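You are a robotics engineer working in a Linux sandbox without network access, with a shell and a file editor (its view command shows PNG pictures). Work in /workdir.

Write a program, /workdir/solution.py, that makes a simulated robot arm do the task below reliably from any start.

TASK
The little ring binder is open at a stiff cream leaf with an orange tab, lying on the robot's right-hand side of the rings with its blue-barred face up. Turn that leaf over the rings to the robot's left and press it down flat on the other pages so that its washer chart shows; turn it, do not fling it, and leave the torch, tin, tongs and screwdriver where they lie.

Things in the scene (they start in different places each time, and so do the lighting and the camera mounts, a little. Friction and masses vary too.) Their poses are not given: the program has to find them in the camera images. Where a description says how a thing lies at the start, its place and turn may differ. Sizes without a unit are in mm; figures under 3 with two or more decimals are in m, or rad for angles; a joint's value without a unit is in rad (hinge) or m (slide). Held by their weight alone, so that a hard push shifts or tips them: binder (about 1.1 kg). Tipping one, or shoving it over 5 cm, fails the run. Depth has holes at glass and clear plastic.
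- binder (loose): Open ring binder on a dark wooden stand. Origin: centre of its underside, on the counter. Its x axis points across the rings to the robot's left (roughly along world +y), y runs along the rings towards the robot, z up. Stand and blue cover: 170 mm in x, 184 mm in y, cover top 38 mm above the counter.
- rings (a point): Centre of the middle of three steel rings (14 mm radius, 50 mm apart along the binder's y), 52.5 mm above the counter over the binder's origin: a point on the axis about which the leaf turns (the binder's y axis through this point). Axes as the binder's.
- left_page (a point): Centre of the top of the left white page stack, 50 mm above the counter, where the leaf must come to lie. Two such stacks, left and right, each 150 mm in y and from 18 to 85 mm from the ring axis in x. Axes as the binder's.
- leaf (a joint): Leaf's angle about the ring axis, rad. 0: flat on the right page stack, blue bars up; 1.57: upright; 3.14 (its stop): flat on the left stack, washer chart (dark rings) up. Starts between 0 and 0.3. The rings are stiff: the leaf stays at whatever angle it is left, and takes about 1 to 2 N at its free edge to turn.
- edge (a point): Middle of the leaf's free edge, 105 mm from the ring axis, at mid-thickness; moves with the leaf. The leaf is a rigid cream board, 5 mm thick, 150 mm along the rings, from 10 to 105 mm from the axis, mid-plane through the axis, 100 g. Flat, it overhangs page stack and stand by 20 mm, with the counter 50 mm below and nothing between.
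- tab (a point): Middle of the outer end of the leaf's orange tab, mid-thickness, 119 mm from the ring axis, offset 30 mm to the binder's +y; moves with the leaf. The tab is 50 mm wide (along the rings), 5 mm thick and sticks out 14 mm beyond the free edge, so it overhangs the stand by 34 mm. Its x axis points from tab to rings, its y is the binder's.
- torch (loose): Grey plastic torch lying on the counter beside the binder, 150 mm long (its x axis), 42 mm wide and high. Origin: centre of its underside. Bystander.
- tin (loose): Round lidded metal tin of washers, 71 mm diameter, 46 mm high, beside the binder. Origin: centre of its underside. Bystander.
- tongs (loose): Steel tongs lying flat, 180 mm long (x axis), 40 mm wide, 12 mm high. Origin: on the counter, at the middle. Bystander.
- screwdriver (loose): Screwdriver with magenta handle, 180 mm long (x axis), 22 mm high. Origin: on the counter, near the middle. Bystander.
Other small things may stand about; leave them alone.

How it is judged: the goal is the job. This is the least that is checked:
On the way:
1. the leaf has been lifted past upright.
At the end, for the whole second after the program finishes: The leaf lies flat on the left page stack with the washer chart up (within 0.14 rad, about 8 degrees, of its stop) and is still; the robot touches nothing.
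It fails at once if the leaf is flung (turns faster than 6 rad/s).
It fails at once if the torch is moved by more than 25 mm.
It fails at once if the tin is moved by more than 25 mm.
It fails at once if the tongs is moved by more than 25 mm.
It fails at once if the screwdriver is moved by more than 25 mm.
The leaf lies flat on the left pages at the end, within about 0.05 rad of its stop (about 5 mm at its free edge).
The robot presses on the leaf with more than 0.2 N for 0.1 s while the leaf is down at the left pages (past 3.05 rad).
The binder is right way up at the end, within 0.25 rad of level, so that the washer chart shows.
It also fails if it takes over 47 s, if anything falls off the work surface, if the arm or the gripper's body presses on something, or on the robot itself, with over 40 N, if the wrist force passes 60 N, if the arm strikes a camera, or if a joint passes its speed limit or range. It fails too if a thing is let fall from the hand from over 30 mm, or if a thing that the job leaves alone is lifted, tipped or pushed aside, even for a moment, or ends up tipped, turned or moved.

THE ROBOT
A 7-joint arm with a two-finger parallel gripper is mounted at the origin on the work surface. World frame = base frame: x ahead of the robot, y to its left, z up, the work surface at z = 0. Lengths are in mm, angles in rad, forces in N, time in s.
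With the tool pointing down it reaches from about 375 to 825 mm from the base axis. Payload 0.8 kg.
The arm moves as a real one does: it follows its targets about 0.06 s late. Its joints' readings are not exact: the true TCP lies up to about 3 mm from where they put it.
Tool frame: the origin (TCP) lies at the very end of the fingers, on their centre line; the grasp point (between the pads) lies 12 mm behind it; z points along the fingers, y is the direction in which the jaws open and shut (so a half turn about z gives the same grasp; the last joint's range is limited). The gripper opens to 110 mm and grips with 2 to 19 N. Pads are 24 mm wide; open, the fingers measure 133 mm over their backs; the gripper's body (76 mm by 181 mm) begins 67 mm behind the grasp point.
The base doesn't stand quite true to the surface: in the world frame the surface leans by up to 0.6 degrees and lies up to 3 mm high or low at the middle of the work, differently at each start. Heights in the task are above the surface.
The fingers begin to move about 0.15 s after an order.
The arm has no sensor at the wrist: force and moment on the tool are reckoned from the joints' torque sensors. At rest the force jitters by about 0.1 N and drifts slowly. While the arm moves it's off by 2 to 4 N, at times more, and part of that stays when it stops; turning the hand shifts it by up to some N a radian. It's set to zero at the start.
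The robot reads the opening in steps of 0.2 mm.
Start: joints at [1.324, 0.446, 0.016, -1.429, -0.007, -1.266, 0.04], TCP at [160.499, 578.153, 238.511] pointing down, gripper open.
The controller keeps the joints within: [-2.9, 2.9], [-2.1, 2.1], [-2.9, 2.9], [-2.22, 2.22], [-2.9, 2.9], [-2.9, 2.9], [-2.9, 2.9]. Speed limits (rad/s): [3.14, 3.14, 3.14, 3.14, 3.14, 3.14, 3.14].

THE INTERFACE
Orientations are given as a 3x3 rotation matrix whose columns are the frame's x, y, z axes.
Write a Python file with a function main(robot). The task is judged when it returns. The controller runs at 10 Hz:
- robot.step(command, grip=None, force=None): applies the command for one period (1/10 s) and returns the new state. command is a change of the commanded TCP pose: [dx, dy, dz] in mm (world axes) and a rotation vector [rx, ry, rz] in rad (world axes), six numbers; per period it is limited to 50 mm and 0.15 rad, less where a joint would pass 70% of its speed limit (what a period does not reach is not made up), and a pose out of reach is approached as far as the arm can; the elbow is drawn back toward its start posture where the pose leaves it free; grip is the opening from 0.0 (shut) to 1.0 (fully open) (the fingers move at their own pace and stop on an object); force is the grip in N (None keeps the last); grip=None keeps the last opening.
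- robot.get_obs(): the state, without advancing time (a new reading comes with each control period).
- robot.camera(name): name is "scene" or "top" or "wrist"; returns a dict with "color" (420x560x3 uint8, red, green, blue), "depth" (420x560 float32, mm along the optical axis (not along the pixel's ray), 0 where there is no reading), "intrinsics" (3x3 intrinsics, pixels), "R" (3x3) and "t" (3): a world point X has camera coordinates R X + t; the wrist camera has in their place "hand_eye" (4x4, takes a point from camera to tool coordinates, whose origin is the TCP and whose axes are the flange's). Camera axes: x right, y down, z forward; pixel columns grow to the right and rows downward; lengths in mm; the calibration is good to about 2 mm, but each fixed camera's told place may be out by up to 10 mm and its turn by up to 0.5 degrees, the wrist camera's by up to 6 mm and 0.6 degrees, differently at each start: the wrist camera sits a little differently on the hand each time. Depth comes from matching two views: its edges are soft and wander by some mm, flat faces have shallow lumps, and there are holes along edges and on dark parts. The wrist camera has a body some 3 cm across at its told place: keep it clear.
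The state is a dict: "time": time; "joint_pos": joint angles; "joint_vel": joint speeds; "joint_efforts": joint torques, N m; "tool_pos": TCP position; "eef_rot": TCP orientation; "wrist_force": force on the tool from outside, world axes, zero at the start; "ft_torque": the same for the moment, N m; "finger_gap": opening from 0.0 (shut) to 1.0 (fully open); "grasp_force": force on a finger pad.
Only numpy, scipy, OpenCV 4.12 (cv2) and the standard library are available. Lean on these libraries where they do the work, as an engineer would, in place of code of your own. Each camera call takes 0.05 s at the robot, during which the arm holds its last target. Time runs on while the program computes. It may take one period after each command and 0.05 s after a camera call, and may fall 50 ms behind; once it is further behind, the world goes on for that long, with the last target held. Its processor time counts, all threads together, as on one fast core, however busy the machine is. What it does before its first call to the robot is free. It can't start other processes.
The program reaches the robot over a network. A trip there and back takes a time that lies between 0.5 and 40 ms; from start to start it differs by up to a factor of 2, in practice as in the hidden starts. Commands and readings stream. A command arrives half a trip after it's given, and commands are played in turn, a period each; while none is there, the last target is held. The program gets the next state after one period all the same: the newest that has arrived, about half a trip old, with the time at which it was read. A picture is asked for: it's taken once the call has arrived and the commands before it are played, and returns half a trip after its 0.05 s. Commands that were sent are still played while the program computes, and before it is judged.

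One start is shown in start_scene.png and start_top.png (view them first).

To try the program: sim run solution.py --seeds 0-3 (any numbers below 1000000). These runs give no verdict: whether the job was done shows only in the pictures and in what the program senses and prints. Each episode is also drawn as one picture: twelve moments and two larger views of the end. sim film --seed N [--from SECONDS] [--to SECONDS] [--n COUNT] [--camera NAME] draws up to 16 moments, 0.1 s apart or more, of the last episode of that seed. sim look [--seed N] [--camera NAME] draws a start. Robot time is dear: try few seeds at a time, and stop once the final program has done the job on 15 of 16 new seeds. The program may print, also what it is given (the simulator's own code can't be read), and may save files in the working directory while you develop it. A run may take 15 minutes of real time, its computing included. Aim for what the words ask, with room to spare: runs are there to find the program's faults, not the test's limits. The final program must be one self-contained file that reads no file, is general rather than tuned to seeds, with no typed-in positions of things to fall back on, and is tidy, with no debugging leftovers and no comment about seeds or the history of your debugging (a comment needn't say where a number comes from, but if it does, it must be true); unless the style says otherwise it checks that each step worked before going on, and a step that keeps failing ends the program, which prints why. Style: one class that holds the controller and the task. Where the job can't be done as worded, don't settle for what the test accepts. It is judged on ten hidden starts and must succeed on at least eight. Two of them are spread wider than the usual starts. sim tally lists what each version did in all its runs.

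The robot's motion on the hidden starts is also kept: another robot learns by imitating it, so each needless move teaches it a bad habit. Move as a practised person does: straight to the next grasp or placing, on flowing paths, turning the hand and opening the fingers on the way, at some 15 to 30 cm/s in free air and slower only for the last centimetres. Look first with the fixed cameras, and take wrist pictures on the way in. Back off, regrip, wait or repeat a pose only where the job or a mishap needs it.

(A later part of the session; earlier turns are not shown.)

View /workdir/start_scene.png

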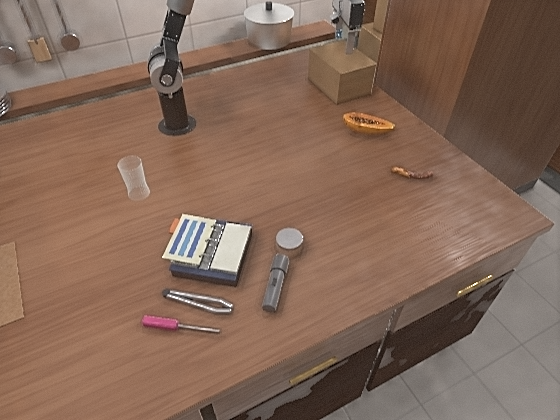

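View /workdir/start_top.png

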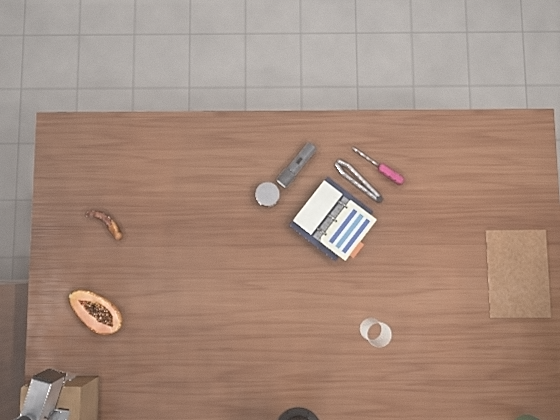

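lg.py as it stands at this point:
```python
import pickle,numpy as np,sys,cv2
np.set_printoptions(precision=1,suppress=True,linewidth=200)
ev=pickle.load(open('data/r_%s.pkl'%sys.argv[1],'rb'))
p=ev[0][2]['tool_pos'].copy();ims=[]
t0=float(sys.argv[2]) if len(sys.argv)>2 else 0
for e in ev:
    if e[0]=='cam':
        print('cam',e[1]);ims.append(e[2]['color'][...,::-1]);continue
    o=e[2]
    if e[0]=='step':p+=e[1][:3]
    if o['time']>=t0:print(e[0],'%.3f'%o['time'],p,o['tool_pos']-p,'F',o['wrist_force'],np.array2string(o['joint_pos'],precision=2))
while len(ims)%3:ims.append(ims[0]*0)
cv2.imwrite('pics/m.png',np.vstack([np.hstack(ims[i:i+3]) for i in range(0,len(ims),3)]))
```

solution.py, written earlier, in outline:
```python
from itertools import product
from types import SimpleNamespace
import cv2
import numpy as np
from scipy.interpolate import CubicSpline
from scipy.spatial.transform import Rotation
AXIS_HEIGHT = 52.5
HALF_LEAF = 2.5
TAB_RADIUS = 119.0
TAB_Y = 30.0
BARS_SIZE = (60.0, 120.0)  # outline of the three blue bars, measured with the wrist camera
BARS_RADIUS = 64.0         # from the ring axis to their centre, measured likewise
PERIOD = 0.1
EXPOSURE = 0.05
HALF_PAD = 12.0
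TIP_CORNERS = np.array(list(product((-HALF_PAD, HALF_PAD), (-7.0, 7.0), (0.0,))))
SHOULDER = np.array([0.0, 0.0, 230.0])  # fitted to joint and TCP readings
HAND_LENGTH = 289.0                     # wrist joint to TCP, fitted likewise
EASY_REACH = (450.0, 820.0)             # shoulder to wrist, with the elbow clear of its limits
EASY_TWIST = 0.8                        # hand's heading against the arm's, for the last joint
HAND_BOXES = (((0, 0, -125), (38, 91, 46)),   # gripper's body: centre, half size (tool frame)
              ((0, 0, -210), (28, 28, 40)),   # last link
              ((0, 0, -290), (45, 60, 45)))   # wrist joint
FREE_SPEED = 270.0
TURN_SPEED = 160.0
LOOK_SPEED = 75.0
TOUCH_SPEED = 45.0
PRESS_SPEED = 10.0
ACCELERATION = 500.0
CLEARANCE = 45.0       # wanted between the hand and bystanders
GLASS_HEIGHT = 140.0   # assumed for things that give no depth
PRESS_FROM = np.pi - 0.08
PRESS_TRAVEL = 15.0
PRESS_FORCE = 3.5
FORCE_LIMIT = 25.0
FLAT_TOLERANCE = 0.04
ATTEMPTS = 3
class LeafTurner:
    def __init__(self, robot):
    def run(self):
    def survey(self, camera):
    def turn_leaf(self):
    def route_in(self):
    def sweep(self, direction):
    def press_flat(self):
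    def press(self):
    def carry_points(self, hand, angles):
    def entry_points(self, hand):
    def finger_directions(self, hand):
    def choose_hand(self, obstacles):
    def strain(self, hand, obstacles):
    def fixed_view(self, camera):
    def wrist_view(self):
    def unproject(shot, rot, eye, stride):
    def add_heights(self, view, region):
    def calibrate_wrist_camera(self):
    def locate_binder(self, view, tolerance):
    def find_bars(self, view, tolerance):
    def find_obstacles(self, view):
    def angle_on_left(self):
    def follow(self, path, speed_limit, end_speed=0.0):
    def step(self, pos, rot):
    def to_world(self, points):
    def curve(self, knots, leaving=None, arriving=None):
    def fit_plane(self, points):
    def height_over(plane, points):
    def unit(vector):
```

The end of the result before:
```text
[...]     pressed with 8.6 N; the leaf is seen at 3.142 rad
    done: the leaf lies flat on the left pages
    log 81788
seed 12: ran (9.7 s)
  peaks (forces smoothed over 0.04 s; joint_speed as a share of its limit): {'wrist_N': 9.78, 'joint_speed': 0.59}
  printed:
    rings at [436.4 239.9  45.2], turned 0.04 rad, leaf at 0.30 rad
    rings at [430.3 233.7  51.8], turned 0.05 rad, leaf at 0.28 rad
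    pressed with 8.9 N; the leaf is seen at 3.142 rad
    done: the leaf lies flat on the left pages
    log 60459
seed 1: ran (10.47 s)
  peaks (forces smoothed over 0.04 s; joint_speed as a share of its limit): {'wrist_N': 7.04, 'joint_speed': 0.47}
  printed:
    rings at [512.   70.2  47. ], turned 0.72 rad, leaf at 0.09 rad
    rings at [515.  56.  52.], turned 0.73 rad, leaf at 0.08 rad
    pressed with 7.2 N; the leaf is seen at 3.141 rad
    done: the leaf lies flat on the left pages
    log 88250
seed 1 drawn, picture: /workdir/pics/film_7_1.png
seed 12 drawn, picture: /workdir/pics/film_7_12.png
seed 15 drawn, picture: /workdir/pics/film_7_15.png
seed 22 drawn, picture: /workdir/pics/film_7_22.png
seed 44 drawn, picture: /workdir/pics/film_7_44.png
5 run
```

```bash
cd /workdir; sim tally; cat > an.py <<'E'
import pickle,numpy as np,glob,time,io,contextlib
from solution import *
np.set_printoptions(precision=1,suppress=True,linewidth=200)
ims=[]
for k in (72972,81443,81788,60459,88250):
    ev=pickle.load(open('data/r_%d.pkl'%k,'rb'))
    class R:
        i=0
        def nx(s):s.i+=1;return ev[s.i-1][2]
        def get_obs(s):return s.nx()
        def camera(s,n):return s.nx()
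        def step(s,*a,**k):return s.nx()
    L=LeafTurner(R());views=[];wv=L.wrist_view
    def f():v=wv();views.append(v);return v
    L.wrist_view=f
    with contextlib.redirect_stdout(io.StringIO()):L.run()
    h=L.hand;Q=np.array([e[2]['joint_pos'] for e in ev if e[0]=='step'])
    print(k,'swivel %.0f slant %.0f'%(np.degrees(np.arctan2(h[1,2],h[0,2])),np.degrees(np.arctan2(h[0,2],-h[2,2]))),'shift',L.eye_shift,'q4 %.2f %.2f q7 %.2f'%(Q[:,3].min(),Q[:,3].max(),Q[:,6].min()))
    v=views[-1];up=L.axes[:,2];P=(v.eye+v.rays*((55-L.height_over(v.counter,v.eye))/(v.rays@np.r_[-v.counter[:2],1]))[...,None]-L.origin)@L.axes
    m=(v.height>50)&(v.color[...,0]>2*v.color[...,2])&(abs(P[...,0]-112)<25)&(abs(P[...,1]-30)<45)
    print('  tab at end x',np.percentile(P[m][:,0],[1,99]),'y',np.percentile(P[m][:,1],[1,99]),m.sum())
    print('  gaps',[round(b[2]['time']-a[2]['time'],3) for a,b in zip(*(lambda l:(l,l[1:]))([e for e in ev if e[0]=='step'])) if abs(b[2]['time']-a[2]['time']-.1)>.01])
    ims.append(np.hstack([cv2.resize(e[2]['color'][...,::-1],(400,300)) for e in ev if e[0]=='cam']))
cv2.imwrite('pics/a.png',np.vstack(ims))
E
python3 an.py; python3 lg.py 88250 3.2; sim film --seed 44 --from 4 --to 9.6 --n 12 --camera scene
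```

View /workdir/pics/a.png

View /workdir/pics/film_7_44.png

```text
version 1, grab.py: 1 runs, on seeds 0; peak wrist force 0 N, highest fall 0 mm, largest shift of a thing to be left alone 0 mm
version 2, dev.py: 1 runs, on seeds 0; peak wrist force 11 N, highest fall 0 mm, largest shift of a thing to be left alone 0 mm
version 3, dev.py: 5 runs, on seeds 1,12,15,22,44; peak wrist force 10 N, highest fall 0 mm, largest shift of a thing to be left alone 0 mm
The program as it stands hasn't run.
72972 swivel -0 slant 40 shift [-0.7  5.8  6.3] q4 -2.03 -1.43 q7 -2.18
  tab at end x [104.9 116.3] y [ 4.  50.6] 131
  gaps [0.167, 0.167]
81443 swivel -5 slant 40 shift [0.8 4.2 6.8] q4 -1.93 -1.34 q7 -2.56
  tab at end x [104.9 118.1] y [32.6 51.2] 205
  gaps [0.167, 0.167]
81788 swivel -15 slant 40 shift [ 1.8 -0.3  1.5] q4 -1.87 -0.81 q7 -2.34
  tab at end x [103.8 117.2] y [26.5 50.6] 245
  gaps [0.175, 0.175]
60459 swivel 10 slant 40 shift [-1.9  1.   7.3] q4 -2.00 -1.43 q7 -2.54
  tab at end x [103.1 116.3] y [38.1 51.6] 142
  gaps [0.183, 0.183]
88250 swivel -15 slant 40 shift [2.3 4.6 4. ] q4 -1.86 -1.19 q7 -2.47
  tab at end x [103.8 117.7] y [28.1 50.4] 242
  gaps [0.183, 0.175]
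cam top
cam wrist
step 3.233 [573.3 -37.8 155.2] [-12.1  13.8   9.8] F [ 2.8  1.5 -2.2] [-0.26  0.72 -0.02 -1.31  0.53 -1.63 -2.39]
step 3.333 [581.9 -51.8 144.7] [-9.2  9.1 10.7] F [ 1.4  1.5 -2.1] [-0.29  0.76 -0.   -1.26  0.51 -1.65 -2.4 ]
step 3.433 [587.2 -60.4 134.1] [-6.5  4.5 10.6] F [ 2.2  1.7 -1.7] [-0.31  0.8   0.01 -1.22  0.49 -1.65 -2.41]
step 3.533 [589.8 -64.8 125.8] [-4.4  1.6  8.8] F [ 3.   2.5 -2.7] [-0.33  0.82  0.03 -1.2   0.48 -1.65 -2.41]
cam wrist
obs 3.617 [589.8 -64.8 125.8] [-1.8 -0.6  2.1] F [ 3.6  2.  -3.6] [-0.34  0.83  0.04 -1.2   0.47 -1.65 -2.42]
step 3.717 [591.9 -69.4 114.6] [-2.3  3.8 10.4] F [ 2.5  2.8 -2. ] [-0.34  0.84  0.05 -1.19  0.47 -1.65 -2.42]
step 3.817 [592.2 -74.3  99.6] [ 0.2  4.8 14.7] F [ 2.7  3.5 -3. ] [-0.35  0.86  0.06 -1.19  0.46 -1.63 -2.42]
step 3.917 [590.5 -77.2  83.9] [ 3.   2.4 14.4] F [ 2.1  2.3 -2. ] [-0.36  0.88  0.07 -1.19  0.45 -1.61 -2.44]
step 4.017 [587.7 -77.2  68.2] [ 5.4 -1.1 14.5] F [ 1.9  1.8 -1.8] [-0.37  0.9   0.08 -1.2   0.44 -1.59 -2.45]
step 4.117 [584.8 -74.3  54. ] [ 4.4 -3.3 12.6] F [ 2.6  1.9 -2.8] [-0.38  0.91  0.09 -1.22  0.43 -1.56 -2.46]
step 4.217 [582.7 -70.1  43.4] [ 2.6 -3.6  9.2] F [ 1.8  1.2 -3.2] [-0.38  0.92  0.09 -1.24  0.43 -1.53 -2.46]
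step 4.317 [580.7 -65.7  35.7] [ 2.  -3.3  6.8] F [ 1.9  2.  -2.4] [-0.38  0.92  0.1  -1.26  0.42 -1.51 -2.47]
step 4.417 [578.3 -60.9  30.6] [ 2.3 -3.6  4.7] F [ 1.3  1.7 -3. ] [-0.38  0.93  0.11 -1.27  0.42 -1.49 -2.47]
step 4.517 [575.3 -56.2  28.8] [ 2.4 -3.6  1.3] F [ 2.   1.1 -2.9] [-0.38  0.93  0.12 -1.29  0.42 -1.47 -2.47]
step 4.617 [572.5 -52.6  29.5] [ 1.3 -2.6 -2.8] F [ 1.5  1.3 -2.9] [-0.38  0.92  0.12 -1.3   0.42 -1.46 -2.47]
step 4.717 [570.  -49.8  31.9] [ 1.1 -1.5 -3.6] F [ 1.6  1.8 -2.8] [-0.38  0.91  0.13 -1.32  0.42 -1.45 -2.46]
step 4.817 [569.4 -49.2  36.2] [ 0.1  0.8 -3.9] F [ 2.   2.3 -2.2] [-0.38  0.9   0.14 -1.33  0.41 -1.45 -2.46]
step 4.917 [569.3 -49.   40.7] [ 0.4  0.7 -3.9] F [ 2.   1.4 -3.3] [-0.38  0.89  0.14 -1.33  0.41 -1.45 -2.45]
step 5.017 [568.9 -48.6  45.7] [ 0.7  0.2 -3.8] F [ 2.6  1.1 -3. ] [-0.39  0.89  0.15 -1.33  0.41 -1.46 -2.45]
step 5.117 [568.3 -47.9  52.4] [ 0.9 -0.2 -4.9] F [ 2.7  1.9 -2.8] [-0.39  0.88  0.15 -1.34  0.4  -1.46 -2.44]
step 5.217 [567.  -46.5  61.3] [ 1.3 -0.7 -6.7] F [ 3.   2.6 -2.8] [-0.39  0.87  0.16 -1.34  0.4  -1.47 -2.44]
step 5.317 [564.6 -43.8  73.3] [ 2.2 -1.9 -9.1] F [ 2.9  2.7 -2.8] [-0.39  0.85  0.17 -1.34  0.4  -1.48 -2.43]
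step 5.417 [560.5 -39.1  87.7] [  3.5  -3.8 -11.1] F [ 3.2  1.6 -3.1] [-0.39  0.83  0.17 -1.35  0.4  -1.49 -2.42]
step 5.517 [555.  -33.  101.4] [  4.5  -5.9 -10.2] F [ 2.9  1.7 -3.1] [-0.39  0.8   0.17 -1.37  0.41 -1.5  -2.41]
step 5.617 [548.4 -25.6 114. ] [ 5.5 -8.1 -8.8] F [ 1.9  1.7 -3.5] [-0.39  0.76  0.18 -1.39  0.41 -1.5  -2.4 ]
step 5.717 [540.6 -16.9 124.8] [ 6.6 -9.7 -7.3] F [ 2.2  1.4 -3.8] [-0.39  0.73  0.18 -1.41  0.42 -1.5  -2.39]
step 5.817 [531.6  -6.9 133.4] [  7.3 -10.7  -5.2] F [ 3.1  0.6 -3.2] [-0.38  0.7   0.18 -1.44  0.42 -1.5  -2.38]
step 5.917 [521.8   4.  139.7] [  8.2 -11.6  -3.2] F [ 2.7  1.9 -3.3] [-0.38  0.67  0.19 -1.48  0.43 -1.5  -2.38]
step 6.017 [511.4  15.6 143.7] [  8.8 -12.1  -1.2] F [ 2.8  1.6 -3.6] [-0.37  0.64  0.19 -1.51  0.44 -1.48 -2.37]
step 6.117 [500.8  27.4 145.1] [  9.2 -12.3   1. ] F [ 3.4  1.3 -3.2] [-0.36  0.61  0.19 -1.55  0.45 -1.47 -2.37]
step 6.217 [490.1  39.3 144.1] [  9.4 -12.3   3.2] F [ 2.7  1.6 -2.4] [-0.35  0.59  0.19 -1.59  0.46 -1.45 -2.37]
step 6.317 [479.7  50.8 140.5] [  9.3 -12.    5.3] F [ 2.3  2.1 -2.7] [-0.33  0.57  0.19 -1.63  0.47 -1.42 -2.37]
step 6.417 [469.8  61.8 134.5] [  9.  -11.4   7.4] F [ 2.7  1.7 -1.9] [-0.32  0.55  0.19 -1.67  0.48 -1.4  -2.37]
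step 6.517 [460.7  72.  126.3] [  8.4 -10.6   9.3] F [ 4.   1.1 -1.8] [-0.31  0.54  0.2  -1.71  0.49 -1.37 -2.37]
step 6.617 [452.5  81.1 116. ] [ 7.6 -9.5 11. ] F [ 4.   1.9 -1.7] [-0.3   0.54  0.2  -1.74  0.5  -1.33 -2.38]
step 6.717 [445.4  88.9 104.1] [ 6.7 -8.6 12.8] F [ 2.9  1.3 -1.8] [-0.28  0.54  0.2  -1.78  0.51 -1.3  -2.39]
step 6.817 [440.5  94.4  93.2] [ 5.2 -7.  13.5] F [ 3.3  1.9 -1.6] [-0.27  0.54  0.2  -1.8   0.52 -1.26 -2.4 ]
step 6.917 [437.5  97.6  85. ] [ 3.5 -4.9 11.3] F [ 3.   1.7 -1.9] [-0.27  0.55  0.2  -1.82  0.53 -1.23 -2.41]
step 7.017 [435.8  99.6  79. ] [ 2.2 -3.1  8.1] F [ 4.   1.2 -1.2] [-0.26  0.56  0.2  -1.83  0.53 -1.21 -2.42]
step 7.117 [434.7 100.8  74.6] [ 1.3 -1.7  5.6] F [ 2.6  1.  -1.4] [-0.26  0.57  0.2  -1.84  0.54 -1.2  -2.42]
step 7.217 [434.  101.6  71.6] [ 0.8 -0.6  3.9] F [ 2.5  1.  -1.4] [-0.25  0.58  0.2  -1.85  0.54 -1.19 -2.43]
step 7.317 [433.6 102.   69.6] [0.5 0.2 2.8] F [ 2.1  0.7 -1.1] [-0.25  0.58  0.2  -1.85  0.54 -1.18 -2.43]
cam wrist
obs 7.392 [433.6 102.   69.6] [0.2 0.8 1.3] F [ 2.1  0.6 -1.3] [-0.25  0.59  0.2  -1.85  0.54 -1.18 -2.43]
step 7.492 [433.6 102.   68.6] [0.1 1.1 1.7] F [ 1.7  0.6 -1.1] [-0.25  0.59  0.2  -1.85  0.54 -1.18 -2.43]
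step 7.592 [433.6 102.   67.6] [0.2 1.4 1.9] F [ 1.6  0.7 -1. ] [-0.25  0.59  0.2  -1.85  0.54 -1.18 -2.43]
step 7.692 [433.6 102.   66.6] [0.3 1.7 1.9] F [ 1.8  0.7 -1.2] [-0.25  0.59  0.2  -1.85  0.54 -1.18 -2.44]
step 7.792 [433.5 102.   65.6] [0.2 1.8 1.8] F [ 2.4  1.  -0.7] [-0.25  0.59  0.2  -1.85  0.54 -1.17 -2.44]
step 7.892 [433.5 102.1  64.6] [0.1 1.6 1.8] F [ 2.5  1.5 -0.8] [-0.25  0.59  0.2  -1.85  0.54 -1.17 -2.44]
step 7.992 [433.5 102.1  63.6] [0.1 1.3 1.7] F [ 2.8  1.4 -0.3] [-0.25  0.6   0.2  -1.85  0.54 -1.17 -2.44]
step 8.092 [433.5 102.1  62.6] [0.  1.1 1.9] F [2.7 1.2 2.7] [-0.25  0.6   0.2  -1.85  0.54 -1.17 -2.44]
step 8.192 [433.5 102.1  62.6] [0.  1.1 1.6] F [2.6 1.3 5.9] [-0.25  0.6   0.19 -1.85  0.54 -1.17 -2.44]
step 8.292 [433.5 102.1  62.6] [0.  1.1 1.6] F [2.6 1.2 6.1] [-0.25  0.6   0.19 -1.85  0.54 -1.17 -2.44]
step 8.392 [433.5 102.1  62.6] [0.  1.1 1.6] F [2.7 1.1 6.2] [-0.25  0.6   0.19 -1.85  0.54 -1.17 -2.44]
step 8.492 [433.5 102.   64.9] [ 0.   1.1 -0.7] F [2.9 1.2 6.3] [-0.25  0.6   0.19 -1.85  0.55 -1.17 -2.44]
step 8.592 [433.6 102.   71.9] [-0.7  1.  -7. ] F [ 2.6  1.  -1.7] [-0.25  0.6   0.19 -1.85  0.54 -1.17 -2.44]
step 8.692 [433.6 102.   83.5] [ -2.7   1.  -11.8] F [ 1.9  1.2 -2.1] [-0.25  0.59  0.19 -1.85  0.54 -1.19 -2.43]
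step 8.792 [433.7 101.9  98.6] [ -4.2   1.  -14.3] F [ 1.9  2.6 -2.3] [-0.24  0.56  0.19 -1.85  0.54 -1.21 -2.42]
step 8.892 [433.8 101.9 110.3] [ -2.3   0.8 -10. ] F [ 1.7  1.8 -1. ] [-0.24  0.54  0.19 -1.84  0.54 -1.24 -2.4 ]
step 8.992 [433.8 101.8 117.2] [-0.6  0.6 -4.9] F [ 2.   2.3 -2.1] [-0.24  0.52  0.19 -1.83  0.54 -1.26 -2.39]
step 9.092 [433.8 101.8 119.6] [-0.   0.5 -0.9] F [ 2.6  1.4 -2.1] [-0.24  0.51  0.19 -1.83  0.54 -1.27 -2.39]
cam wrist
obs 9.167 [433.8 101.8 119.6] [-0.   0.4  0.7] F [ 2.3  0.9 -1.9] [-0.24  0.5   0.19 -1.83  0.54 -1.28 -2.39]
picture: /workdir/pics/part_0_44.png
```

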